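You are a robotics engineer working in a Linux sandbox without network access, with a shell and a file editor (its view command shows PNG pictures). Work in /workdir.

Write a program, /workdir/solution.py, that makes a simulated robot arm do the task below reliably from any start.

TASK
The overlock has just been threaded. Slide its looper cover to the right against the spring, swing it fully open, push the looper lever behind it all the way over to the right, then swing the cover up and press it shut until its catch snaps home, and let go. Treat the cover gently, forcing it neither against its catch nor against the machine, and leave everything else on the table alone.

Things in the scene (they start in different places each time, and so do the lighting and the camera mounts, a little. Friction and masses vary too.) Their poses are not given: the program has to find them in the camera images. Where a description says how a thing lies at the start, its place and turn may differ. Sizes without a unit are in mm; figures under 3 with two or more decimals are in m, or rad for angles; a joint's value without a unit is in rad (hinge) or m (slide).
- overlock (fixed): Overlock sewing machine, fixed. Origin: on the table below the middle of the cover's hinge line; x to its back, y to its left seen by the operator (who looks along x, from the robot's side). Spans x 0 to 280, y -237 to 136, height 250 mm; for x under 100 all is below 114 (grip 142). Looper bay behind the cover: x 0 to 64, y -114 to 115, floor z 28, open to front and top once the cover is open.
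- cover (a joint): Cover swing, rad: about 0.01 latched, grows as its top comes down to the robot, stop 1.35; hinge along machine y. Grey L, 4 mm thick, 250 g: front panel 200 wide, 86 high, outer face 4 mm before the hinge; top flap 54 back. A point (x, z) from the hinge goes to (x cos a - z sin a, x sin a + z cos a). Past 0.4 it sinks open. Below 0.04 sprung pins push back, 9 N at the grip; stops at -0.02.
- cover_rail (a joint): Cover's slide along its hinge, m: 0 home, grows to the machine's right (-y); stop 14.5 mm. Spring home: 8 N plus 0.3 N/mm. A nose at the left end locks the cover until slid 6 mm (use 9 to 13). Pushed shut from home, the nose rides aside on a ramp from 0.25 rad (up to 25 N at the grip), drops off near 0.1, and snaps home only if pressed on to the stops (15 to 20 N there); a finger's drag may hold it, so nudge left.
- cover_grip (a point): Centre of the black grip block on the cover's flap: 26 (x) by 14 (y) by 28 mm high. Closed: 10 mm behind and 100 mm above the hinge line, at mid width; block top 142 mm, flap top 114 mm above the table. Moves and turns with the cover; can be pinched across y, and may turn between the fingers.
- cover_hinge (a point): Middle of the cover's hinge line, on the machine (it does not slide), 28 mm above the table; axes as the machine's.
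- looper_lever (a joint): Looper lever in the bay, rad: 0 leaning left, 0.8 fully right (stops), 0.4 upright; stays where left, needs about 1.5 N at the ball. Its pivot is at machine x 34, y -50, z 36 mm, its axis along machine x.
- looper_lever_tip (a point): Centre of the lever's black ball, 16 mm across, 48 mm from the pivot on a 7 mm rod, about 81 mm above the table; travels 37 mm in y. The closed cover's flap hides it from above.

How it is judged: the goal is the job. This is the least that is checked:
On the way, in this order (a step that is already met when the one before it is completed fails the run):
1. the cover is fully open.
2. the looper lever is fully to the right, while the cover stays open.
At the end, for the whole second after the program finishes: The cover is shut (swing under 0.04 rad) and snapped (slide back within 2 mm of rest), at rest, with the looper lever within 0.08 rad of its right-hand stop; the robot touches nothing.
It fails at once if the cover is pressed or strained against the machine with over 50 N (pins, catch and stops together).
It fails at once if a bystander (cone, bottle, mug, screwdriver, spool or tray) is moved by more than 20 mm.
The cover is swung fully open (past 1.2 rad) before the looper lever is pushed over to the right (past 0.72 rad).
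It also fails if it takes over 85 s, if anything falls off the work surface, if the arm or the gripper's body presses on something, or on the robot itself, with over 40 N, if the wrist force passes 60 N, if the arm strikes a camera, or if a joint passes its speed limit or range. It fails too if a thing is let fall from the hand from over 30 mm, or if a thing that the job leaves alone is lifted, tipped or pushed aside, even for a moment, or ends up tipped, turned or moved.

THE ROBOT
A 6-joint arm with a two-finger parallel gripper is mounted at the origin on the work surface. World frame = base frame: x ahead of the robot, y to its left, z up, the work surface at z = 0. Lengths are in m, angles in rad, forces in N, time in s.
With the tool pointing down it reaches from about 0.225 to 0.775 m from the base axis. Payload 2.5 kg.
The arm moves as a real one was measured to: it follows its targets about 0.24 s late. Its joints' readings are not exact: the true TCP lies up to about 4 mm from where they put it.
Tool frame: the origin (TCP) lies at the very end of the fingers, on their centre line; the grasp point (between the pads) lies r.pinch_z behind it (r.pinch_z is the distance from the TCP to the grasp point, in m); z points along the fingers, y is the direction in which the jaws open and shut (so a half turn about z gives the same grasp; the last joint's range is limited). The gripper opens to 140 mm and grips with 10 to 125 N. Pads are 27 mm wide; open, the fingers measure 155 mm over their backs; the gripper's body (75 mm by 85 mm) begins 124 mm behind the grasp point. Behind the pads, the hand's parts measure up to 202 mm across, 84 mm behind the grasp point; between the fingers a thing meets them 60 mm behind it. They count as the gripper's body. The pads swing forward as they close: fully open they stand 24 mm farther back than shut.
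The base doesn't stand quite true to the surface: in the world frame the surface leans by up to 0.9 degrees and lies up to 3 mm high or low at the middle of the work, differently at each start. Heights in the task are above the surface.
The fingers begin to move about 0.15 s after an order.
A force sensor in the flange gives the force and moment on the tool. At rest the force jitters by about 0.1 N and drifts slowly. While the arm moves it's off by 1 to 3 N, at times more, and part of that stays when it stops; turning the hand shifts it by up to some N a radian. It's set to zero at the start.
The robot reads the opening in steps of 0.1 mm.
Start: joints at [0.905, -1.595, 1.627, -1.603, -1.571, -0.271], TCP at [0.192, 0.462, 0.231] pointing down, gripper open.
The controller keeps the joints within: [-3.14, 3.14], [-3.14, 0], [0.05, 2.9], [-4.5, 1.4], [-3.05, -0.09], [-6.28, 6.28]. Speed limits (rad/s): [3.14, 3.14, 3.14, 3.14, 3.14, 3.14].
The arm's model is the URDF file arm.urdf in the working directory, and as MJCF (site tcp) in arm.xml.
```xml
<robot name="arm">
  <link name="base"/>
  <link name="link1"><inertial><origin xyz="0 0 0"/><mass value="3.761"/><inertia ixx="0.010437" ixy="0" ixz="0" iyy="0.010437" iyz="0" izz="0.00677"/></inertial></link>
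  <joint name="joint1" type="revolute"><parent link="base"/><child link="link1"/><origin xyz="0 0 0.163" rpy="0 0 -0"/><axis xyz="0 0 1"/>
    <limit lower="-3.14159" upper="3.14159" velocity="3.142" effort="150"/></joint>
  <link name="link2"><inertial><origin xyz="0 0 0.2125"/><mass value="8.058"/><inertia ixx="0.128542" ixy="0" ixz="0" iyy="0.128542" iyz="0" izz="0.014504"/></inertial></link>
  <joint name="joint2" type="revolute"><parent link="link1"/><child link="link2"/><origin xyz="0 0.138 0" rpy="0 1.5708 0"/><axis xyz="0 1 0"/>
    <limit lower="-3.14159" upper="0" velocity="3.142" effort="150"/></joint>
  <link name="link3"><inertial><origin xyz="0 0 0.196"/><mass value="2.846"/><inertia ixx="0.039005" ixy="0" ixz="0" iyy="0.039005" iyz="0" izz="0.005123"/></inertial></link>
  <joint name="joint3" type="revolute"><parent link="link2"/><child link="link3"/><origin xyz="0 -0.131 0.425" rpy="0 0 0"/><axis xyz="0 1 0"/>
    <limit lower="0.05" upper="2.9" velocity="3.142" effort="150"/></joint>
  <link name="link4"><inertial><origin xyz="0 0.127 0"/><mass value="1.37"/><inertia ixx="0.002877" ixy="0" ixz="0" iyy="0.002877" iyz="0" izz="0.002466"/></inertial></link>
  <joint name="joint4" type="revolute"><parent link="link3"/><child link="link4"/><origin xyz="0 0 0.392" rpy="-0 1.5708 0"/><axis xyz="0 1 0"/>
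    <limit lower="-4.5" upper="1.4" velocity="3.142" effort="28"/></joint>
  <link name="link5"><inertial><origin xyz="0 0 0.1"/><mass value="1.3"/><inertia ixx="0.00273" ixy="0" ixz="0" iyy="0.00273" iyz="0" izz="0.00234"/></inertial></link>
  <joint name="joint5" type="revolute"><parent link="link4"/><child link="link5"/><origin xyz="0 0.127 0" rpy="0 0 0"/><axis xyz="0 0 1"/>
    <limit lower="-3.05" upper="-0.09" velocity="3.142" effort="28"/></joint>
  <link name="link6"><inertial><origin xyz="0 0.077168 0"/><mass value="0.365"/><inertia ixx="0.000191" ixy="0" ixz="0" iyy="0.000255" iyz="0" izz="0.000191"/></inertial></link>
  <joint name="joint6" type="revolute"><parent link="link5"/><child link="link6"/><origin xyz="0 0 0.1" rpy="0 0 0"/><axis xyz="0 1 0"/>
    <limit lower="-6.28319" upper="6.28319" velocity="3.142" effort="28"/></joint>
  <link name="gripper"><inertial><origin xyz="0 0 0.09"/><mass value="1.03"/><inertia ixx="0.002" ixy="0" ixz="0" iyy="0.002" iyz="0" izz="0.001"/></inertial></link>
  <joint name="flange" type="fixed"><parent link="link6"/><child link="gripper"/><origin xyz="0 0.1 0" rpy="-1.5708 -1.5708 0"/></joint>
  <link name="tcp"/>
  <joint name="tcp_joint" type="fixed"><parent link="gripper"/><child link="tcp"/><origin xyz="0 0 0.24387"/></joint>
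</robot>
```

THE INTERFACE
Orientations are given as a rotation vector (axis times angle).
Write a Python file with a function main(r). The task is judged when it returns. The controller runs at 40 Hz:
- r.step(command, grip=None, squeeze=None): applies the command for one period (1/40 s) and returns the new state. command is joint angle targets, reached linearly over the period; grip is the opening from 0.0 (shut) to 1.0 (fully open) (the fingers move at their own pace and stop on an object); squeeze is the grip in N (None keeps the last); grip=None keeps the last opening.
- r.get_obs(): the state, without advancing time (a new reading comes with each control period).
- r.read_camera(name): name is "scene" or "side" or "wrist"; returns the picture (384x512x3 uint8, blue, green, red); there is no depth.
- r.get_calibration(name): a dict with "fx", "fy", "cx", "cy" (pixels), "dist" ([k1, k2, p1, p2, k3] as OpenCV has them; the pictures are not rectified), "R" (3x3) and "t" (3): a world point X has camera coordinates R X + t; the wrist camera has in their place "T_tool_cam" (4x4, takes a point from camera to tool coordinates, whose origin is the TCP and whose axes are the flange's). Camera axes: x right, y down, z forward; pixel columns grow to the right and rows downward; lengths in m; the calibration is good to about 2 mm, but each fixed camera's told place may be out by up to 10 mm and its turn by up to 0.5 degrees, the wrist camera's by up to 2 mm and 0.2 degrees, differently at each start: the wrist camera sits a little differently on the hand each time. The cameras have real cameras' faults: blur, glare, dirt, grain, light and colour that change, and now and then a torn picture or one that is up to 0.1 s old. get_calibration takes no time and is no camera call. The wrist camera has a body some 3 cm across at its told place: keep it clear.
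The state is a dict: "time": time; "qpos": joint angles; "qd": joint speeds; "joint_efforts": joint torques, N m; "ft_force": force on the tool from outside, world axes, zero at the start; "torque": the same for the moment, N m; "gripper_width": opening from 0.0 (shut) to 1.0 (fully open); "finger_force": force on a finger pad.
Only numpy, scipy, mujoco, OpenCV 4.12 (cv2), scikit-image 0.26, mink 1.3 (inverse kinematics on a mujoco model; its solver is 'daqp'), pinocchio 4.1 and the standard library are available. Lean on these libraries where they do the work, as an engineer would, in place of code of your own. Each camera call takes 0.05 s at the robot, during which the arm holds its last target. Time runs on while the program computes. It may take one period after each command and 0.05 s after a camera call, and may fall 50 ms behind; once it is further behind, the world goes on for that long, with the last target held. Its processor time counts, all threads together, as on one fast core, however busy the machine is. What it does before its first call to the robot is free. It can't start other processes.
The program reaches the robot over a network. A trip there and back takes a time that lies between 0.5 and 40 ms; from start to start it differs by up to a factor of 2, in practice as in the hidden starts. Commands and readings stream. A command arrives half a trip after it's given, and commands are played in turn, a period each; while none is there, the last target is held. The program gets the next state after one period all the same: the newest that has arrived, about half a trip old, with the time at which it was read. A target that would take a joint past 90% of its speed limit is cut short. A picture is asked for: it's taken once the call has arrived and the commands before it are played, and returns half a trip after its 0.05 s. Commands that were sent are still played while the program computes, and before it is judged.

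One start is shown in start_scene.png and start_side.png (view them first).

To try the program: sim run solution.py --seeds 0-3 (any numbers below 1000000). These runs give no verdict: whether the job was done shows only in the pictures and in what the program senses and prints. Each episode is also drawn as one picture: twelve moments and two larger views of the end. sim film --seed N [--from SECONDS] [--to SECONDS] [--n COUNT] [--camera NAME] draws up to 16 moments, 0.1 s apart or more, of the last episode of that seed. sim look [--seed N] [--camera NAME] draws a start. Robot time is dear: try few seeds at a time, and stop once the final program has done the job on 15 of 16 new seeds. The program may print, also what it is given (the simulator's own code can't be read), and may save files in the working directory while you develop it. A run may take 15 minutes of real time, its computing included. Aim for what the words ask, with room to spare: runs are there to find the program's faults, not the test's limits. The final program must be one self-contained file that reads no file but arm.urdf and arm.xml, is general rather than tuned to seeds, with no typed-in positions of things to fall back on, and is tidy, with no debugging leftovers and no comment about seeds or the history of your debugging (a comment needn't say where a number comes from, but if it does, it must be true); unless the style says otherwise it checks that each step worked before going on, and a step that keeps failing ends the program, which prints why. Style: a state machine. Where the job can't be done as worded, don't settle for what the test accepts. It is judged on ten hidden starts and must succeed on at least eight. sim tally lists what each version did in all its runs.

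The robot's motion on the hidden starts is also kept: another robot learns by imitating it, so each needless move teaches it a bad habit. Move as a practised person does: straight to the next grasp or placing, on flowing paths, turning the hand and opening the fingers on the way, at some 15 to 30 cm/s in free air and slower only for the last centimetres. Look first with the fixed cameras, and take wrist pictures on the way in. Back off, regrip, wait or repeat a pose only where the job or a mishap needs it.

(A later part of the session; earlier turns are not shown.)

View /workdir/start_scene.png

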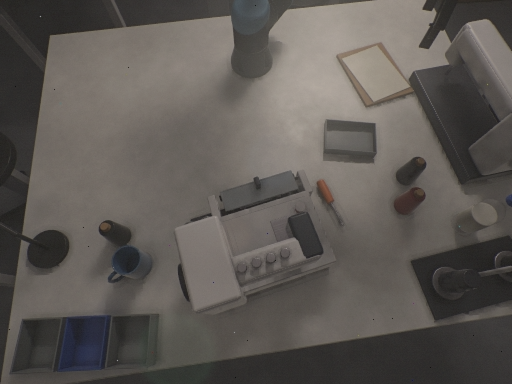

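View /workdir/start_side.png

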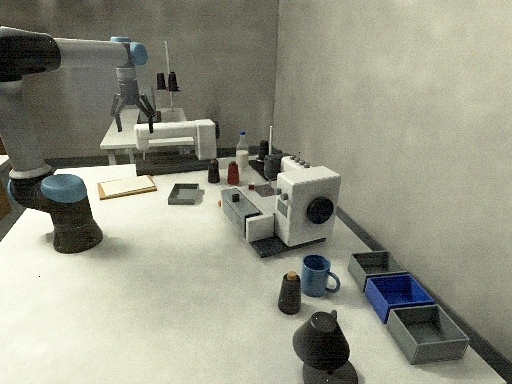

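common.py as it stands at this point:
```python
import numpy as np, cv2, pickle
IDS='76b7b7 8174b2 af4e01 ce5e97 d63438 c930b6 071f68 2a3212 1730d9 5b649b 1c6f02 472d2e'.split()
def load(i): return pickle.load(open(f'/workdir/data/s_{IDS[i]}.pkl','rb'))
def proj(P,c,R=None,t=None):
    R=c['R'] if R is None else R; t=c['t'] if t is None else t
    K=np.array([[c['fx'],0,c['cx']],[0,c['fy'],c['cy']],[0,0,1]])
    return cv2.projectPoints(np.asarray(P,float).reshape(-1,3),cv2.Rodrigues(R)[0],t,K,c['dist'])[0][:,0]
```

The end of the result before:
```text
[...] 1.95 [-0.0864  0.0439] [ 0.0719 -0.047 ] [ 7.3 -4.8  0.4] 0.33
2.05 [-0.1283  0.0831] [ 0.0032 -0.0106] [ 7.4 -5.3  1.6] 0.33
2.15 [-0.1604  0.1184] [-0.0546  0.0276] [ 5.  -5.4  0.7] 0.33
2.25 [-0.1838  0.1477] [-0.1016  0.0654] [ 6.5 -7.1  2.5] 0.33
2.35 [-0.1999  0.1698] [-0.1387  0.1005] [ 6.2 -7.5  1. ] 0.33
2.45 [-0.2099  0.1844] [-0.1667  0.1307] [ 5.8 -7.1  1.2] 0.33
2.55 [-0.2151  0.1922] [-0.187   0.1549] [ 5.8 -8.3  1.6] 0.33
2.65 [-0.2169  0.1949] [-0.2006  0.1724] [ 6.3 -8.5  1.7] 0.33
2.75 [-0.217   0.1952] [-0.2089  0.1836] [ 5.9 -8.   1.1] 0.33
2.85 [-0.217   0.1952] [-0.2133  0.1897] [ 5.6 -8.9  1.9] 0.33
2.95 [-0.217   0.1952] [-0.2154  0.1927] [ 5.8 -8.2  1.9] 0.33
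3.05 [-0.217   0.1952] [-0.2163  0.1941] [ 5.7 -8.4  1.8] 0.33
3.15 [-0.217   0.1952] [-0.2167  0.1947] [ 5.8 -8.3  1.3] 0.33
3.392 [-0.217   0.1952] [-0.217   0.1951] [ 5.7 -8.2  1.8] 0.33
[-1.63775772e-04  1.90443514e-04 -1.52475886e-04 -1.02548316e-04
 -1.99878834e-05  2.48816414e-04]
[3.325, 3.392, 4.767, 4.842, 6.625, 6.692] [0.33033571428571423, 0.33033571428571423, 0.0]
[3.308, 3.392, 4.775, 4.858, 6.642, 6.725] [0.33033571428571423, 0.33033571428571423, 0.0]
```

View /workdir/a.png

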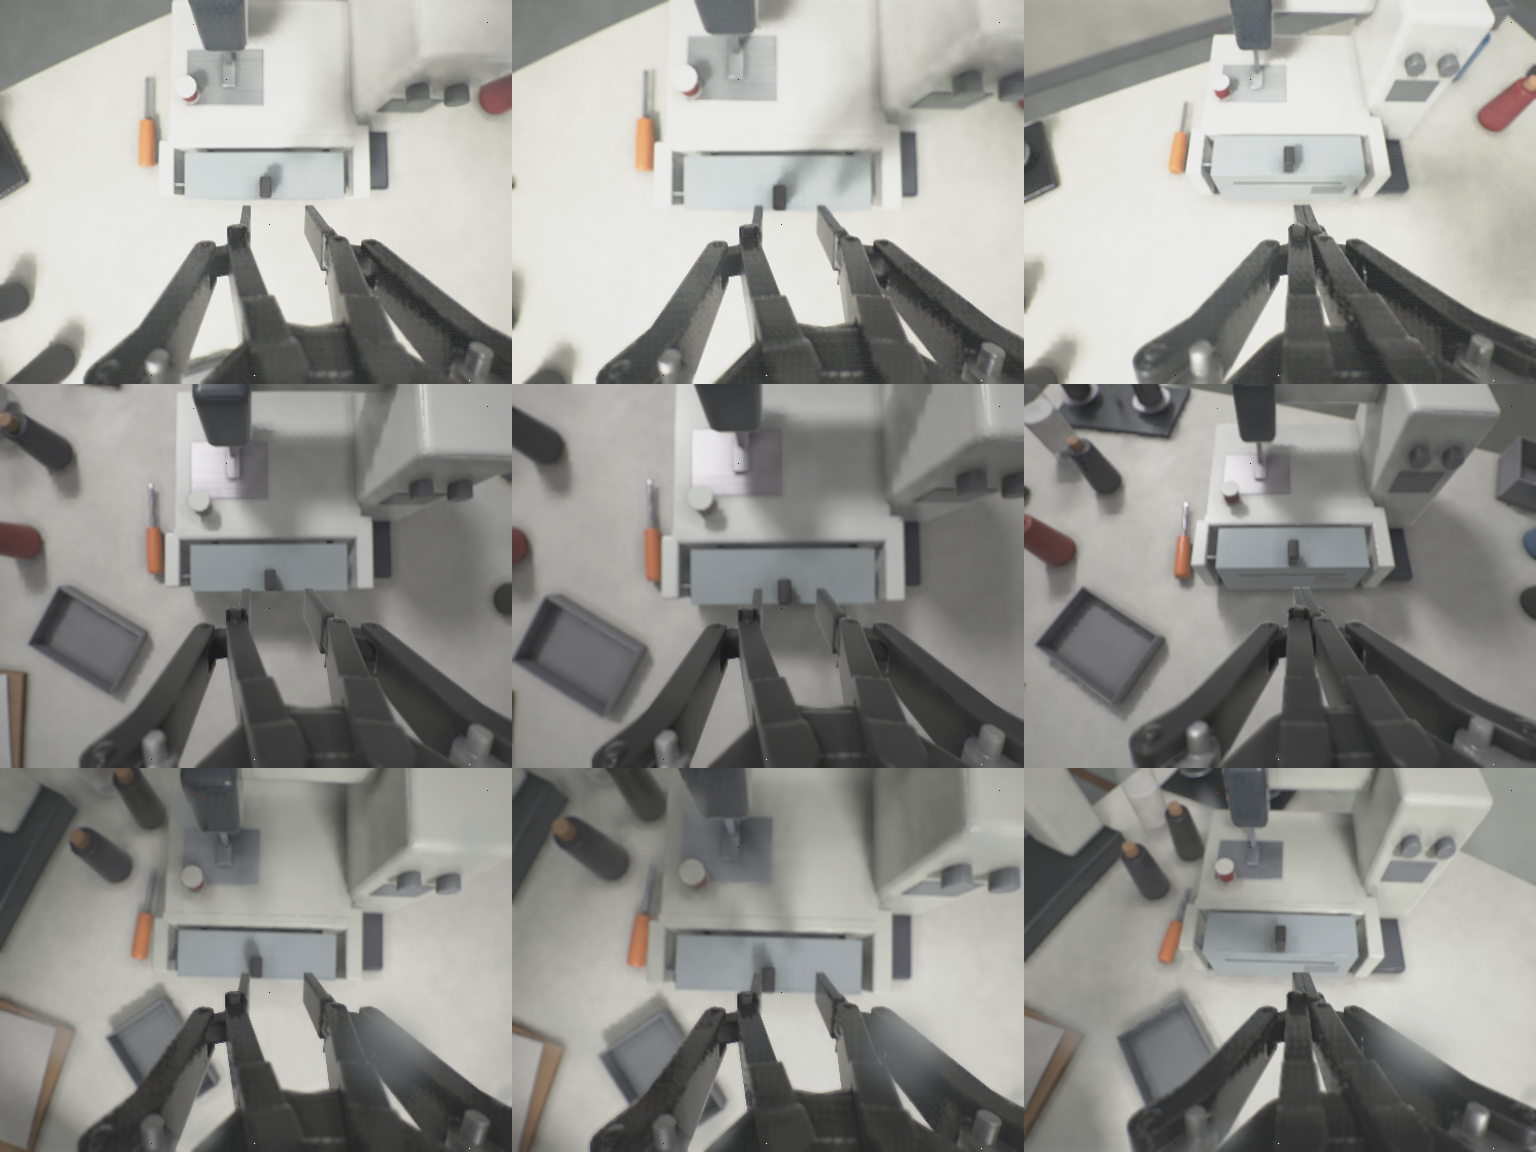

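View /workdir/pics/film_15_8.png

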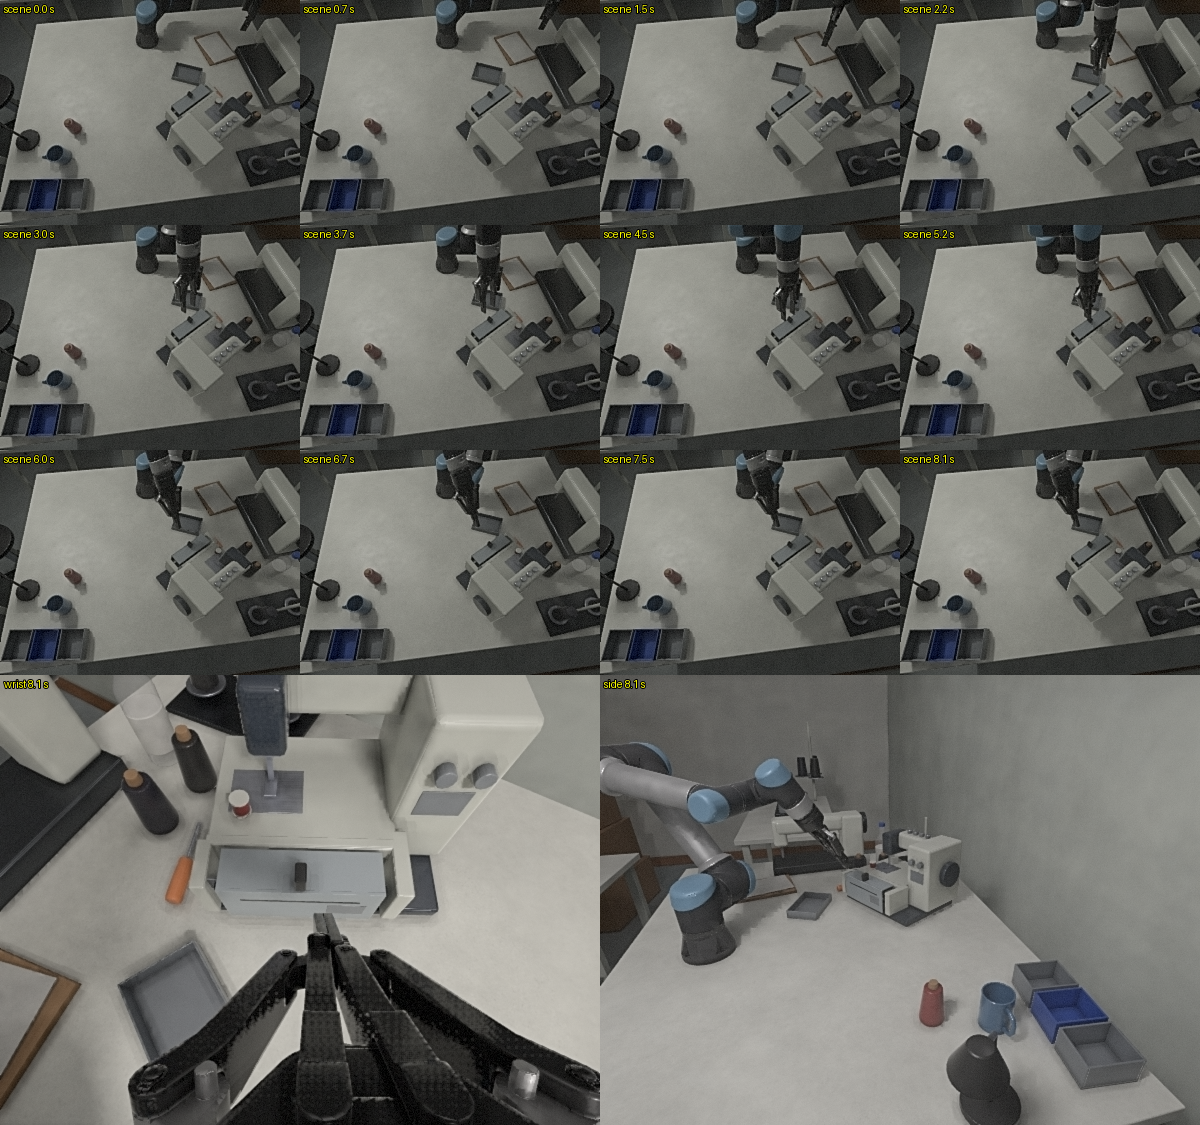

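```bash
cd /workdir; python3 -c "
from common import *
rows=[]
for i in (0,3,8):
    d=pickle.load(open(f'data/h_{IDS[i]}.pkl','rb'))
    rows.append(np.hstack([cv2.resize(d['pics'][k][0][110:230,145:385],None,fx=4,fy=4,interpolation=cv2.INTER_CUBIC) for k in (0,4)]))
cv2.imwrite('a.png',np.vstack(rows))
"
```

View /workdir/a.png

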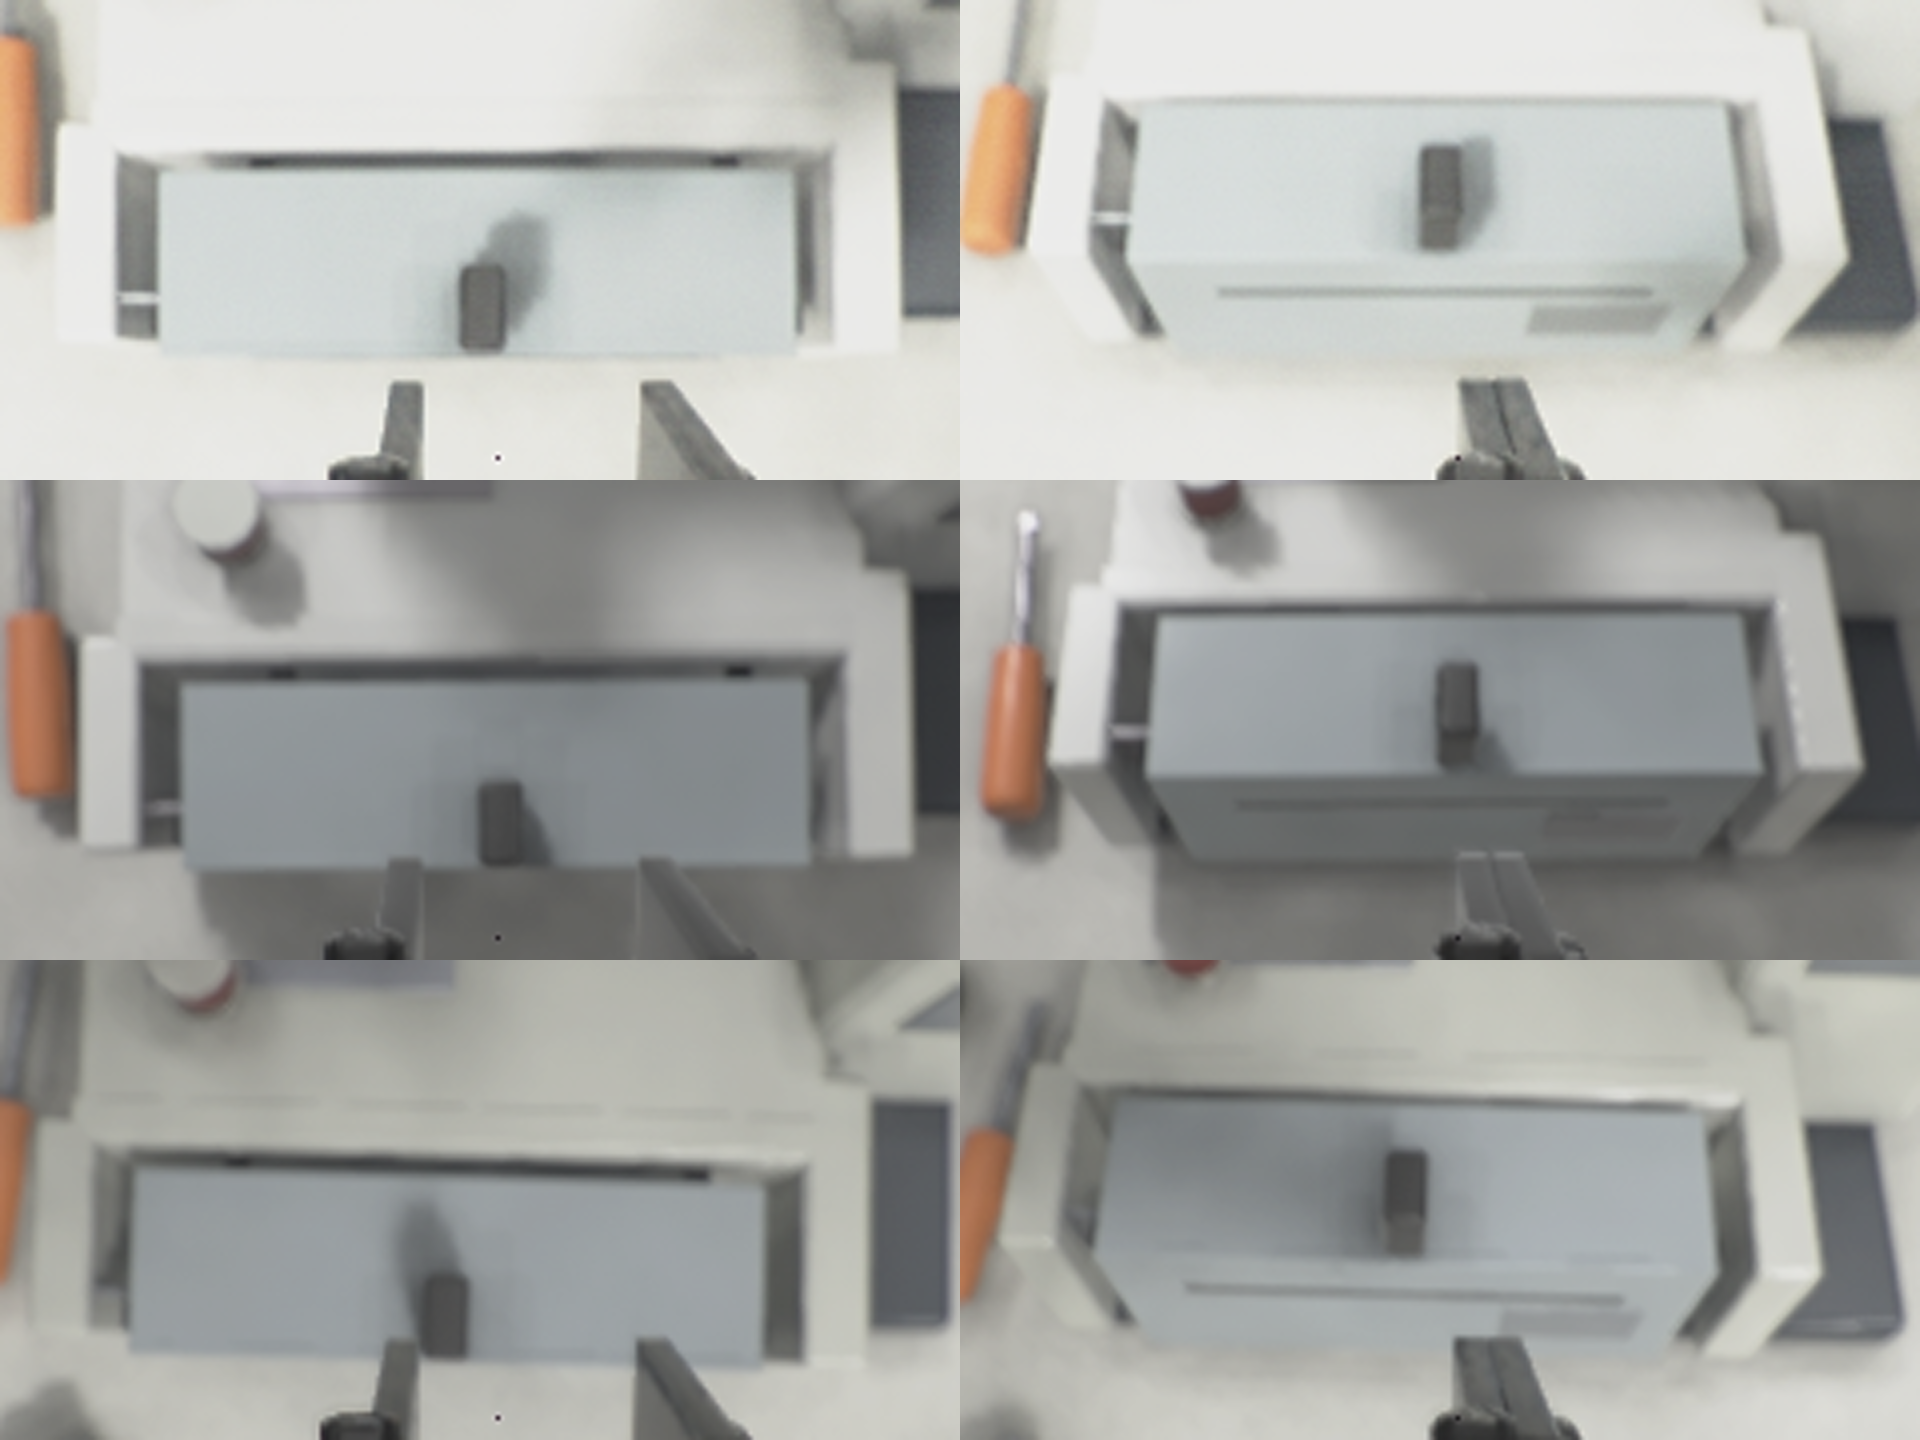

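```bash
cd /workdir; cat > solution.py <<'E'
"""Open an overlock's looper cover, push the looper lever to the right and latch the cover again.

The hand pinches the cover's grip block across the machine's y axis and carries it round the hinge.
A hand pose is (x, y, z, tilt) in the machine's frame: the TCP, and the angle by which the fingers
point from straight down towards the machine's back. Units are m, rad, N and s.
"""
from collections import deque

import cv2
import mink
import mujoco
import numpy as np
from scipy.interpolate import CubicSpline
from scipy.optimize import least_squares
from scipy.spatial.transform import Rotation, Slerp

cv2.setNumThreads(1)

# The robot
DT = 1 / 40
STROKE = 0.140                  # the gripper's full opening
FINGER = 0.0075                 # a fingertip's thickness

# The machine, in its own frame
HINGE_Z = 0.028
FLAP_Z = 0.114
FLAP_FRONT, FLAP_BACK, FLAP_HALF = -0.004, 0.054, 0.100
BLOCK_WIDTH = 0.014
LATCHED, OPEN = 0.01, 1.35      # the cover's swing
LEVER_PIVOT = np.array([0.034, -0.050, 0.036])
LEVER_LENGTH, LEVER_LEAN, BALL_RADIUS = 0.048, 0.4, 0.008

# How the hand holds the cover
PINCH = (0.010, 0.106)          # middle of the pads' patch on the block: x, z from the hinge
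TIP = 0.008                     # the fingers reach this far past that point
TILT_SHUT, TILT_OPEN, TILT_LEVER = np.radians([10, 25, 10])
GAP = 0.040                     # the opening with which the fingers pass over the block
SQUEEZE = 25.0
SLIDE = 0.011
HOVER = np.array([-0.006, 0.0, 0.195, TILT_SHUT])


class Failure(Exception):
    """A step did not work."""


# ---------------------------------------------------------------------------------------- vision

def machine_frame(x, y, z, yaw):
    frame = np.eye(4)
    frame[:3, :3] = Rotation.from_euler("z", yaw).as_matrix()
    frame[:3, 3] = x, y, z
    return frame


def transform(frame, points):
    return points @ frame[:3, :3].T + frame[:3, 3]


class View:
    """An undistorted picture together with the pose it was taken from."""

    def __init__(self, picture, calibration, world_to_camera):
        c = calibration
        self.K = np.array([[c["fx"], 0, c["cx"]], [0, c["fy"], c["cy"]], [0, 0, 1]])
        self.picture = cv2.undistort(picture, self.K, np.asarray(c["dist"])).astype(np.float32)
        self.world_to_camera = world_to_camera

    def pixels(self, points):
        rays = transform(self.world_to_camera, points) @ self.K.T
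        return rays[..., :2] / rays[..., 2:]

    def colours(self, points):
        """The picture's colours at a two-dimensional array of world points."""
        return cv2.remap(self.picture, self.pixels(points).astype(np.float32), None,
                         cv2.INTER_LINEAR, borderMode=cv2.BORDER_REPLICATE)


def edge_field(log_brightness):
    """Brightness gradients, levelled so that all clear edges count alike."""
    smooth = cv2.GaussianBlur(log_brightness, (0, 0), 0.7)
    dx, dy = (cv2.Sobel(smooth, cv2.CV_32F, i, 1 - i, scale=1 / 8) for i in (0, 1))
    size = cv2.magnitude(dx, dy) + 0.04
    return np.dstack([dx / size, dy / size])


def cover_template(yaw, cell):
    """The shut cover from above, centred on the hinge: dark bay, grey flap, black block."""
    ticks = np.arange(-round(0.132 / cell), round(0.132 / cell) + 1) * cell
    u, v = np.meshgrid(ticks, ticks, indexing="ij")
    x, y = u * np.cos(yaw) + v * np.sin(yaw), v * np.cos(yaw) - u * np.sin(yaw)
    shade = np.zeros(x.shape, np.float32)
    for front, back, half, value in ((0.020, 0.064, 0.113, -1.0),
                                     (FLAP_FRONT, FLAP_BACK, FLAP_HALF, -0.45),
                                     (-0.010, 0.020, 0.008, -1.3)):
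        inside = (np.clip(np.minimum(x - front, back - x) / cell + 0.5, 0, 1)
                  * np.clip((half - abs(y)) / cell + 0.5, 0, 1))
        shade += (inside * (value - shade)).astype(np.float32)
    return edge_field(shade)


def search_cover(view, centre, reach, yaws, cell):
    """Match the template to the picture, rectified at the flap's height. Gives place and score."""
    xs, ys = (c + np.arange(-round((r + 0.132) / cell), round((r + 0.132) / cell) + 1) * cell
              for c, r in zip(centre, reach))
    grid = np.stack(np.meshgrid(xs, ys, [FLAP_Z], indexing="ij"), -1)[:, :, 0]
    field = edge_field(np.log(cv2.cvtColor(view.colours(grid), cv2.COLOR_BGR2GRAY) + 10))
    best_score, best_place = -np.inf, None
    for yaw in yaws:
        template = cover_template(yaw, cell)
        _, score, _, (j, i) = cv2.minMaxLoc(cv2.matchTemplate(field, template, cv2.TM_CCORR))
        score /= np.sum(template ** 2)
        if score > best_score:
            half = len(template) // 2
            best_score, best_place = score, np.array([xs[i + half], ys[j + half], 0.0, yaw])
    return best_place, best_score


def flap_outline():
    """Points on the latched flap's edges, their outward normals, and which edge each is on."""
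    rows = []
    for y in np.arange(-0.090, 0.091, 0.006):
        rows.append((FLAP_BACK, y, 1, 0, 0))
        if abs(y) > 0.045:      # the fingers hide the middle of the front edge
            rows.append((FLAP_FRONT, y, -1, 0, 1))
    for x in np.arange(0.002, 0.050, 0.003):
        rows += [(x, FLAP_HALF, 0, 1, 2), (x, -FLAP_HALF, 0, -1, 3)]
    x, y, nx, ny, edge = np.array(rows).T
    points = np.column_stack([x - LATCHED * (FLAP_Z - HINGE_Z), y, FLAP_Z + LATCHED * x])
    return points, np.column_stack([nx, ny, 0 * nx]), edge


def fit_flap(view, place):
    """Refine the machine's place (x, y, z, yaw) on the flap's edges.

    Also gives the share of edge points that agree with the fit, for the worst of the four edges.
    """
    points, normals, edge = flap_outline()
    for span in (0.005, 0.003):
        frame = machine_frame(*place)
        offsets = np.arange(-span - 0.001, span + 0.001, 0.0002)
        across = points[:, None] + offsets[:, None] * normals[:, None]
        along = np.cross(normals, [0, 0, 0.0015])[:, None]
        colours = np.mean([view.colours(transform(frame, across + k * along)) for k in (-1, 0, 1)], 0)
        departure = np.linalg.norm(colours - colours[:, :5].mean(1, keepdims=True), axis=2)
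        rise = np.gradient(cv2.GaussianBlur(departure, (0, 0), 3, sigmaY=0.01), axis=1)
        strong = rise > 0.45 * rise.max(1, keepdims=True)
        first_peak = np.argmax(strong & (rise >= np.roll(rise, -1, 1)), 1)
        seen = view.pixels(transform(frame, across[np.arange(len(points)), first_peak]))
        outward = view.pixels(transform(frame, points + 0.001 * normals)) - view.pixels(transform(frame, points))
        outward /= np.linalg.norm(outward, axis=1, keepdims=True)

        def misses(p):
            return np.sum((view.pixels(transform(machine_frame(*p), points)) - seen) * outward, 1)

        place = least_squares(misses, place, loss="soft_l1", f_scale=0.3, x_scale=0.001, max_nfev=12).x
    agree = abs(misses(place)) < 1.0
    return place, min(agree[edge == k].mean() for k in range(4))


# ---------------------------------------------------------------------------------------- motion

def ease(u):
    """Minimum-jerk rise from 0 to 1."""
    u = np.clip(u, 0, 1)
    return u ** 3 * (10 - 15 * u + 6 * u * u)


def phases(duration):
    count = max(2, round(duration / DT))
    return np.arange(1, count + 1) / count


def curve(waypoints, duration):
    """Hand poses, one a period, on a smooth curve from rest to rest."""
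    waypoints = np.array(waypoints)
    chords = np.linalg.norm(np.diff(waypoints[:, :3], axis=0), axis=1) + 1e-6
    knots = np.r_[0, np.cumsum(chords)] / chords.sum()
    return CubicSpline(knots, waypoints, bc_type="natural")(ease(phases(duration)))


def holding(swing, y):
    """The hand pose that pinches the block with the cover at the given swing."""
    tilt = TILT_SHUT + (TILT_OPEN - TILT_SHUT) * (swing - LATCHED) / (OPEN - LATCHED)
    x = PINCH[0] * np.cos(swing) - PINCH[1] * np.sin(swing)
    z = PINCH[0] * np.sin(swing) + PINCH[1] * np.cos(swing) + HINGE_Z
    return np.array([x + TIP * np.sin(tilt), y, z - TIP * np.cos(tilt), tilt])


def backed_off(pose, distance):
    """The pose drawn back along the fingers."""
    return pose + distance * np.array([-np.sin(pose[3]), 0, np.cos(pose[3]), 0])


class Arm:
    """Streams hand poses to the robot and reads its senses in the machine's frame."""

    def __init__(self):
        model = mujoco.MjModel.from_xml_path("arm.xml")
        self.commanded, self.measured = mink.Configuration(model), mink.Configuration(model)
        self.task = mink.FrameTask("tcp", "site", position_cost=1.0, orientation_cost=1.0)
        self.frame = np.eye(4)
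        self.forces = deque(maxlen=3)
        self.zero = np.zeros(3)
        self.pose = None
        self.gap = STROKE

    def connect(self, robot):
        self.robot = robot
        self.state = robot.get_obs()
        self.commanded.update(self.state["qpos"])

    def tool(self, state):
        self.measured.update(state["qpos"])
        return self.measured.get_transform_frame_to_world("tcp", "site").as_matrix()

    @property
    def position(self):
        return transform(np.linalg.inv(self.frame), self.tool(self.state)[:3, 3])

    @property
    def force(self):
        return (np.mean(self.forces, 0) - self.zero) @ self.frame[:3, :3]

    @property
    def opening(self):
        return self.state["gripper_width"] * STROKE

    def tare(self):
        self.zero = np.mean(self.forces, 0)

    def in_world(self, pose):
        turn = Rotation.from_matrix(self.frame[:3, :3]) * Rotation.from_euler("xy", [np.pi, -pose[3]])
        return transform(self.frame, pose[:3]), turn

    def command(self, position, turn):
        rotation = mink.SO3.from_matrix(turn.as_matrix())
        self.task.set_target(mink.SE3.from_rotation_and_translation(rotation, position))
        for _ in range(2):
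            velocity = mink.solve_ik(self.commanded, [self.task], 1.0, "daqp", damping=1e-6)
            self.commanded.integrate_inplace(velocity, 1.0)
        self.state = self.robot.step(self.commanded.q, self.gap / STROKE, SQUEEZE)
        self.forces.append(self.state["ft_force"])

    def step(self, pose, limit=None):
        self.pose = np.array(pose)
        self.command(*self.in_world(self.pose))
        if limit is not None and np.linalg.norm(self.force) > limit:
            raise Failure(f"unexpected force of {np.round(self.force, 1)} N")

    def follow(self, poses, limit):
        for pose in poses:
            self.step(pose, limit)

    def hold(self, duration, until=lambda: False):
        for _ in phases(duration):
            if until():
                break
            self.step(self.pose)

    def travel(self, pose, speed):
        """Go straight from wherever the hand is to a pose, turning it on the way."""
        start = self.commanded.get_transform_frame_to_world("tcp", "site").as_matrix()
        goal, turn = self.in_world(pose)
        turning = Slerp([0, 1], Rotation.concatenate([Rotation.from_matrix(start[:3, :3]), turn]))
        for u in ease(phases(max(0.6, np.linalg.norm(goal - start[:3, 3]) / speed))):
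            self.command(start[:3, 3] + u * (goal - start[:3, 3]), turning(u))
        self.pose = np.array(pose)

    def look(self, camera):
        calibration = self.robot.get_calibration(camera)
        picture = self.robot.read_camera(camera)
        if camera == "wrist":
            pose = np.linalg.inv(self.tool(self.robot.get_obs()) @ calibration["T_tool_cam"])
        else:
            pose = np.eye(4)
            pose[:3, :3], pose[:3, 3] = calibration["R"], calibration["t"]
        return View(picture, calibration, pose)
E
cat > t1.py <<'E'
from common import *
import solution as S, time
arm=S.Arm()
for i in range(12):
    d=load(i);c=d['cal_scene'];T=np.eye(4);T[:3,:3]=c['R'];T[:3,3]=c['t']
    t=time.time();print(i,*S.search_cover(S.View(d['scene'][0],c,T),(0.55,0),(.18,.28),np.radians(np.arange(-48,49,4)),.004),time.time()-t)
np.set_printoptions(precision=4,suppress=True)
for i in (0,3,8):
    d=pickle.load(open(f'data/h_{IDS[i]}.pkl','rb'));print(d['co'])
    for im,o in d['pics']:
        t=time.time()
        v=S.View(im,d['cal'],np.linalg.inv(arm.tool(o)@d['cal']['T_tool_cam']))
        p,s=S.search_cover(v,d['co'][:2],(.025,.025),d['co'][2]+np.radians([-4,-2,0,2,4]),.002)
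        print(p,round(s,2),*S.fit_flap(v,p),round(time.time()-t,2))
for x,y,yaw in [(.46,0,0),(.46,.1,.3),(.46,-.1,0),(.46,0,.55),(.46,0,-.55),(.65,.15,-.55)]:
    arm.frame=S.machine_frame(x,y,0,yaw);arm.commanded.update(np.array([0,-1.6,1.6,-1.6,-1.57,0]))
    class R: 
        def step(s,q,*a): return {'ft_force':0}
    arm.robot=R();arm.travel(S.holding(1.35,0),.3);print(arm.commanded.q)
E
python3 t1.py
```

```text
0 [ 0.582      -0.008       0.         -0.41887902] 0.8198741 0.66282057762146
1 [ 0.614       0.096       0.         -0.20943951] 0.72837174 0.5540099143981934
2 [0.566 0.036 0.    0.   ] 0.8659699 0.6734609603881836
3 [0.514      0.         0.         0.27925268] 0.6436803 0.6472136974334717
4 [0.55  0.016 0.    0.   ] 0.75050676 0.6531157493591309
5 [ 0.558      -0.016       0.          0.06981317] 0.82720095 0.622962474822998
6 [ 0.578      -0.104       0.          0.20943951] 0.7224697 0.6251347064971924
7 [ 0.518      -0.012       0.          0.06981317] 0.6380149 0.654409646987915
8 [0.51       0.14       0.         0.55850536] 0.7082983 0.7010416984558105
9 [ 0.606      -0.04        0.          0.41887902] 0.82337 0.6685848236083984
10 [ 0.558      -0.048       0.         -0.27925268] 0.7196429 0.672698974609375
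11 [ 0.486      -0.048       0.         -0.55850536] 0.8343881 0.644160270690918
(np.float64(0.5791613635589353), np.float64(-0.011831583923104625), np.float64(-0.4188790204786391))
[ 0.5872 -0.0058  0.     -0.4189] 0.61 [ 0.5899 -0.0071  0.0041 -0.4155] 0.5 0.16
[ 0.5872 -0.0058  0.     -0.4189] 0.61 [ 0.5899 -0.0071  0.004  -0.4155] 0.4375 0.15
[ 0.5872 -0.0058  0.     -0.4189] 0.6 [ 0.59   -0.0068  0.0043 -0.4187] 0.875 0.17
[ 0.5872 -0.0058  0.     -0.4189] 0.6 [ 0.59   -0.0069  0.0042 -0.4176] 0.9032258064516129 0.15
[ 0.5872 -0.0038  0.     -0.4189] 0.24 [ 0.5881 -0.006   0.0038 -0.4175] 0.875 0.16
[ 0.5872 -0.0038  0.     -0.4189] 0.24 [ 0.5881 -0.006   0.0038 -0.4172] 1.0 0.17
(np.float64(0.5139684576015423), np.float64(-0.0008909338954245852), np.float64(0.2792526803190927))
[0.51   0.0011 0.     0.2793] 0.51 [ 0.512   0.0013 -0.0012  0.2874] 0.875 0.14
[0.51   0.0011 0.     0.2793] 0.51 [ 0.512   0.0014 -0.0011  0.2873] 0.875 0.15
[0.51   0.0011 0.     0.2793] 0.57 [ 0.512   0.0015 -0.0008  0.288 ] 0.875 0.15
[0.51   0.0011 0.     0.2793] 0.57 [ 0.512   0.0015 -0.0008  0.2882] 0.875 0.15
[0.506  0.0011 0.     0.2793] 0.42 [ 0.5106  0.0014 -0.0013  0.2847] 1.0 0.14
[0.506  0.0011 0.     0.2793] 0.42 [ 0.5106  0.0013 -0.0013  0.2854] 1.0 0.14
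(np.float64(0.5127987975960896), np.float64(0.1367520183941704), np.float64(0.5585053606381855))
[0.4948 0.1488 0.     0.5236] 0.67 [0.4978 0.1494 0.0013 0.5322] 0.8125 0.15
[0.4948 0.1488 0.     0.5236] 0.67 [0.4978 0.1494 0.0013 0.5322] 0.8125 0.14
[0.4948 0.1488 0.     0.5236] 0.65 [0.4976 0.1496 0.0013 0.5316] 0.875 0.15
[0.4948 0.1488 0.     0.5236] 0.65 [0.4975 0.1496 0.0014 0.5316] 0.875 0.15
[0.4928 0.1488 0.     0.5236] 0.42 [ 0.4968  0.1491 -0.0001  0.5233] 0.1875 0.15
[0.4928 0.1488 0.     0.5236] 0.42 [ 0.4968  0.1491 -0.0001  0.5232] 0.25 0.15
[-0.6662 -2.3143  2.6929 -2.3007 -1.3065 -0.6191]
[-0.5008 -2.2507  2.6683 -2.3023 -1.2625 -0.7517]
[-1.028  -2.2232  2.6402 -2.2242 -1.2005 -0.9835]
[-0.9596 -2.0658  2.5271 -2.0605 -1.1353 -1.5033]
[-0.0275 -1.9636  2.5835 -2.5747 -1.7833  0.4811]
[ 0.2998 -1.3346  1.9943 -2.5291 -1.8938  0.8008]
```

```bash
cd /workdir; cp solution.py part1.py; cat > part2.py <<'E'


# ----------------------------------------------------------------------------------- state machine

class Job:
    """Each state is a method that does one step, checks it, and returns the next state."""

    def __init__(self, arm):
        self.arm = arm
        self.place = None

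    def adopt(self, place):
        self.place = place
        self.arm.frame = machine_frame(*place)

    def find_machine(self):
        place, score = search_cover(self.arm.look("scene"), (0.55, 0.0), (0.18, 0.28),
                                    np.radians(np.arange(-48, 49, 4)), 0.004)
        self.adopt(place)
        return self.approach

    def approach(self):
        self.arm.gap = GAP
        self.arm.travel(HOVER, 0.22)
        self.arm.hold(0.2)
        return self.measure_cover

    def measure_cover(self):
        view = self.arm.look("wrist")
        place, score = search_cover(view, self.place[:2], (0.035, 0.035),
                                    self.place[3] + np.radians([-4, -2, 0, 2, 4]), 0.002)
        place, agreement = fit_flap(view, place)
        print(self.place, place, score, agreement)
        self.adopt(place)
        return self.take_grip

    def take_grip(self):
        arm = self.arm
        arm.travel(holding(LATCHED, 0), 0.08)
        arm.tare()
        arm.hold(0.1)
        arm.gap = 0
        arm.hold(0.7)
        return self.slide

    def slide(self):
        arm = self.arm
        arm.follow(curve([arm.pose, holding(LATCHED, -SLIDE)], 0.7), 30)
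        arm.hold(0.2)
        return self.swing_open

    def swing_open(self):
        arm = self.arm
        swings = LATCHED + (OPEN - 0.03 - LATCHED) * ease(phases(2.2))
        arm.follow([holding(a, -SLIDE * (1 - ease((a - 0.35) / 0.7))) for a in swings], 30)
        arm.hold(0.2)
        arm.gap = GAP
        arm.hold(0.4)
        arm.look("wrist")
        return self.reach_lever

    def reach_lever(self):
        arm = self.arm
        arm.follow(curve([arm.pose, (-0.11, 0, 0.11, TILT_OPEN), (-0.06, 0, 0.14, 0.3), (0.02, -0.005, 0.13, TILT_LEVER)], 1.3), 25)
        arm.gap = 0
        arm.hold(0.5)
        arm.look("wrist")
        arm.tare()
        arm.follow(curve([arm.pose, (0.036, -0.005, 0.072, TILT_LEVER)], 1.0), 8)
        return self.push_lever

    def push_lever(self):
        arm = self.arm
        arm.follow(curve([arm.pose, (0.036, -0.046, 0.072, TILT_LEVER)], 1.0), 15)
        while arm.pose[1] > -0.057 and arm.force[1] < 5:
            arm.step(arm.pose - [0, 0.008 * DT, 0, 0], 20)
        arm.hold(0.4)
        arm.look("wrist")
        return self.regrip

    def regrip(self):
        arm = self.arm
        arm.follow(curve([arm.pose, (0.034, -0.04, 0.085, TILT_LEVER), (0.015, -0.03, 0.13, TILT_LEVER)], 0.8), 25)
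        arm.gap = GAP
        arm.hold(0.3)
        arm.look("wrist")
        arm.follow(curve([arm.pose, (-0.06, -0.005, 0.14, 0.3), (-0.11, 0, 0.11, TILT_OPEN), holding(OPEN, 0)], 1.5), 25)
        arm.hold(0.1)
        arm.tare()
        arm.gap = 0
        arm.hold(0.7)
        return self.swing_shut

    def swing_shut(self):
        arm = self.arm
        swings = OPEN + (0.04 - OPEN) * ease(phases(2.2))
        arm.follow([holding(a, -SLIDE * (1 - ease((a - 0.35) / 0.7))) for a in swings], 30)
        arm.hold(0.3)
        return self.press

    def press(self):
        arm = self.arm
        a = 0.04
        base = arm.force
        while a > -0.05 and arm.force[0] - base[0] > -17:
            a -= 0.05 * DT
            arm.step(holding(a, -SLIDE), 40)
        arm.hold(0.3)
        arm.follow(curve([arm.pose, holding(a, 0.001)], 1.0), 40)
        arm.hold(0.3)
        arm.look("wrist")
        arm.follow(curve([arm.pose, holding(LATCHED, 0)], 0.5), 40)
        return self.let_go

    def let_go(self):
        arm = self.arm
        arm.gap = GAP
        arm.hold(0.4)
        arm.follow(curve([arm.pose, HOVER], 0.8), 30)
        arm.hold(0.3)
        print(fit_flap(arm.look("wrist"), self.place))
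        return None


ARM = Arm()


def main(r):
    ARM.connect(r)
    state = Job(ARM).find_machine
    while state:
        ARM.name = state.__name__
        state = state()
E
cat > devtail.py <<'E'


import pickle, hashlib
_main = main
def main(r):
    import sys
    log=[];pics=[]
    def name():
        f=sys._getframe()
        n='?'
        while f:
            if isinstance(f.f_locals.get('self'),Job) and f.f_code.co_name!='run': n=f.f_code.co_name; W.job=f.f_locals['self']
            f=f.f_back
        return n
    class W:
        pinch_z=r.pinch_z
        def get_obs(s): return r.get_obs()
        def get_calibration(s,n): return r.get_calibration(n)
        def read_camera(s,n):
            im=r.read_camera(n);pics.append((n,name(),im,r.get_obs()));return im
        def step(s,q,g=None,sq=None):
            o=r.step(q,g,sq);log.append((name(),np.array(q),g,o));return o
    n=hashlib.md5(np.asarray(r.get_calibration('scene')['t']).tobytes()).hexdigest()[:6]
    print('id',n)
    try: _main(W())
    finally: pickle.dump(dict(log=log,pics=pics,place=W.job.place,cal={c:r.get_calibration(c) for c in('wrist','scene')}),open(f'/workdir/data/r_{n}.pkl','wb'))
E
cat > plot.py <<'E'
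import sys,pickle,numpy as np,cv2,solution as S
d=pickle.load(open(f'data/r_{sys.argv[1]}.pkl','rb'));ev=int(sys.argv[2]) if len(sys.argv)>2 else 4
only=sys.argv[3:]
arm=S.Arm();F=S.machine_frame(*d['place']);Fi=np.linalg.inv(F)
np.set_printoptions(precision=1,suppress=True,floatmode='fixed',sign=' ')
z=None
for k,(n,q,g,o) in enumerate(d['log']):
    if n=='approach': z=o['ft_force'];continue
    if k%ev or (only and n not in only): continue
    c=S.transform(Fi,arm.tool({'qpos':q})[:3,3]);p=S.transform(Fi,arm.tool(o)[:3,3])
    f=np.mean([l[3]['ft_force'] for l in d['log'][k-1:k+1]],0)
    print(f"{o['time']:.2f} {n[:10]:10}",c*1e3,p*1e3,'F',(f-z)@F[:3,:3],f"w{o['gripper_width']*140:.1f} ff{o['finger_force']:.0f}")
ims=[p[2] for p in d['pics'] if p[0]=='wrist']
while len(ims)%3: ims.append(0*ims[0])
cv2.imwrite('a.png',np.vstack([np.hstack(ims[k:k+3]) for k in range(0,len(ims),3)]))
E
cat part1.py part2.py > solution.py; cat solution.py devtail.py > dev.py; sim run dev.py --seeds 2; python3 plot.py af4e01 4
```

View /workdir/a.png

```text
seed 2: stopped at 7.10 s: the program stopped with an error, or used up its computing time (7.1 s, 0.17 s of it while the program computed)
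  peaks (forces smoothed over 0.04 s; joint_speed as a share of its limit): {'wrist_N': 30.63, 'joint_speed': 0.28}
  printed:
    Traceback (most recent call last):
      File "/workdir/dev.py", line 436, in main
        try: _main(W())
             ~~~~~^^^^^
      File "/workdir/dev.py", line 411, in main
        state = state()
      File "/workdir/dev.py", line 333, in swing_open
        arm.follow([holding(a, -SLIDE * (1 - ease((a - 0.35) / 0.7))) for a in swings], 30)
        ~~~~~~~~~~^^^^^^^^^^^^^^^^^^^^^^^^^^^^^^^^^^^^^^^^^^^^^^^^^^^^^^^^^^^^^^^^^^^^^^^^^
      File "/workdir/dev.py", line 253, in follow
        self.step(pose, limit)
        ~~~~~~~~~^^^^^^^^^^^^^
      File "/workdir/dev.py", line 249, in step
        raise Failure(f"unexpected force of {np.round(self.force, 1)} N")
    program.Failure: unexpected force of [-14.2   8.   25.9] N
    id af4e01
    [0.566 0.036 0.    0.   ] [ 0.56698753  0.03133231  0.00075066 -0.02173536] 0.6799895 0.875
seed 2 drawn, picture: /workdir/pics/film_16_2.png
1 run
3.12 take_grip  [ -7.0   4.5 193.9] [ -7.4   4.9 194.3] F [ 0.0  0.1 -0.0] w40.0 ff0
3.22 take_grip  [ -6.1   4.3 190.3] [ -7.2   4.7 194.2] F [-0.2 -0.0  0.1] w40.0 ff0
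3.32 take_grip  [ -3.9   3.7 181.8] [ -6.8   4.5 193.2] F [-0.0 -0.2  0.5] w40.0 ff0
3.42 take_grip  [ -0.7   2.9 169.2] [ -5.8   4.2 189.7] F [-0.0 -0.0  0.9] w40.0 ff0
3.52 take_grip  [   3.0    1.9  154.8] [ -3.9   3.7 182.6] F [-0.1  0.3  1.1] w40.0 ff0
3.62 take_grip  [   6.4    1.0  141.5] [ -1.1   3.0 172.2] F [-0.3 -0.5  0.9] w40.0 ff0
3.72 take_grip  [   8.9    0.4  131.8] [   2.1    2.2  159.8] F [-0.2 -0.6  0.8] w40.0 ff0
3.82 take_grip  [  10.1    0.1  127.1] [   5.1    1.4  147.7] F [-0.3  0.3  0.5] w40.0 ff0
3.92 take_grip  [ 10.3  -0.0 126.2] [   7.4    0.8  138.0] F [ 0.0  0.4  0.1] w40.0 ff0
4.02 take_grip  [  10.3    0.0  126.2] [   8.9    0.4  132.0] F [ 0.3  0.3 -0.5] w40.0 ff0
4.12 take_grip  [  10.3    0.0  126.2] [   9.6    0.2  128.8] F [ 0.2 -0.3  0.2] w40.0 ff0
4.22 take_grip  [  10.3    0.0  126.2] [  10.0    0.1  127.3] F [-0.1  0.1  0.4] w34.1 ff0
4.32 take_grip  [ 10.3  -0.0 126.2] [ 10.3  -0.1 126.8] F [-1.3  0.1  3.0] w12.5 ff28
4.42 take_grip  [ 10.3  -0.0 126.2] [ 10.4  -0.1 126.8] F [-3.5 -0.6  7.4] w12.5 ff28
4.52 take_grip  [  10.3    0.0  126.2] [ 10.4  -0.1 126.8] F [-4.1 -0.3  8.3] w12.5 ff28
4.62 take_grip  [ 10.3  -0.0 126.2] [ 10.4  -0.1 126.8] F [-4.5 -0.3  8.8] w12.5 ff29
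4.72 take_grip  [ 10.3  -0.0 126.2] [ 10.4  -0.1 126.8] F [-4.4 -0.2  9.0] w12.5 ff29
4.82 slide      [ 10.3  -0.3 126.2] [ 10.4  -0.1 126.8] F [-4.6 -0.1  9.1] w12.5 ff29
4.92 slide      [ 10.3  -1.6 126.2] [ 10.4  -0.1 126.8] F [-4.5  0.2  9.1] w12.5 ff29
5.02 slide      [ 10.3  -4.0 126.2] [ 10.4  -0.2 126.8] F [-4.5  3.0  8.8] w12.5 ff29
5.12 slide      [ 10.3  -7.0 126.2] [ 10.4  -0.8 126.8] F [-4.3  7.1  9.2] w12.5 ff29
5.22 slide      [ 10.3  -9.4 126.2] [ 10.4  -1.9 126.7] F [-4.8 12.7  9.8] w12.5 ff29
5.32 slide      [ 10.3 -10.7 126.2] [ 10.3  -4.1 126.7] F [-7.7 12.6 11.4] w12.5 ff29
5.42 slide      [ 10.3 -11.0 126.2] [ 10.3  -6.2 126.7] F [-8.0 13.3 11.3] w12.5 ff29
5.52 slide      [ 10.3 -11.0 126.2] [ 10.2  -7.6 126.7] F [-7.9 13.4 11.4] w12.5 ff29
5.62 slide      [ 10.3 -11.0 126.2] [ 10.2  -8.3 126.7] F [-7.8 13.7 11.3] w12.5 ff29
5.72 swing_open [ 10.2 -11.0 126.2] [ 10.2  -8.7 126.7] F [-7.6 13.7 11.3] w12.5 ff29
5.82 swing_open [  9.4 -11.0 126.3] [ 10.2  -8.8 126.7] F [-7.5 13.8 11.2] w12.5 ff29
5.92 swing_open [  7.5 -11.0 126.4] [ 10.0  -8.9 126.7] F [-7.1 13.6 11.0] w12.5 ff29
6.02 swing_open [  4.2 -11.0 126.6] [  9.3  -8.9 126.8] F [-5.5 13.7  9.3] w12.5 ff29
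6.12 swing_open [ -0.8 -11.0 126.6] [  7.7  -9.0 126.8] F [-3.0 13.4  6.0] w12.5 ff28
6.22 swing_open [ -7.4 -11.0 126.3] [  5.2  -9.4 126.9] F [  4.9  10.7   0.4] w12.5 ff28
6.32 swing_open [-15.4 -11.0 125.3] [  0.8  -9.4 126.9] F [  5.2  10.5   0.8] w12.5 ff28
6.42 swing_open [-24.7 -11.0 123.3] [ -5.0  -9.5 126.7] F [  4.6  10.8   0.9] w12.5 ff28
6.52 swing_open [-34.7 -10.8 120.2] [-12.3  -9.5 125.9] F [  4.7  10.4   2.7] w12.5 ff28
6.62 swing_open [-45.0  -9.3 115.7] [-20.7  -9.6 124.4] F [  3.8  10.0   3.9] w12.5 ff28
6.72 swing_open [-55.2  -6.5 109.9] [-30.0  -9.3 121.9] F [  3.3  10.1   6.3] w12.5 ff28
6.82 swing_open [-64.6  -3.3 103.1] [-39.6  -8.1 118.2] F [  1.3  10.0  12.0] w12.5 ff29
6.92 swing_open [-72.9  -1.0  95.5] [-49.3  -6.1 113.3] F [-3.9  8.6 18.5] w12.5 ff30
7.02 swing_open [-79.9  -0.1  87.6] [-58.6  -3.7 107.2] F [-9.7  7.9 23.5] w12.5 ff31
```

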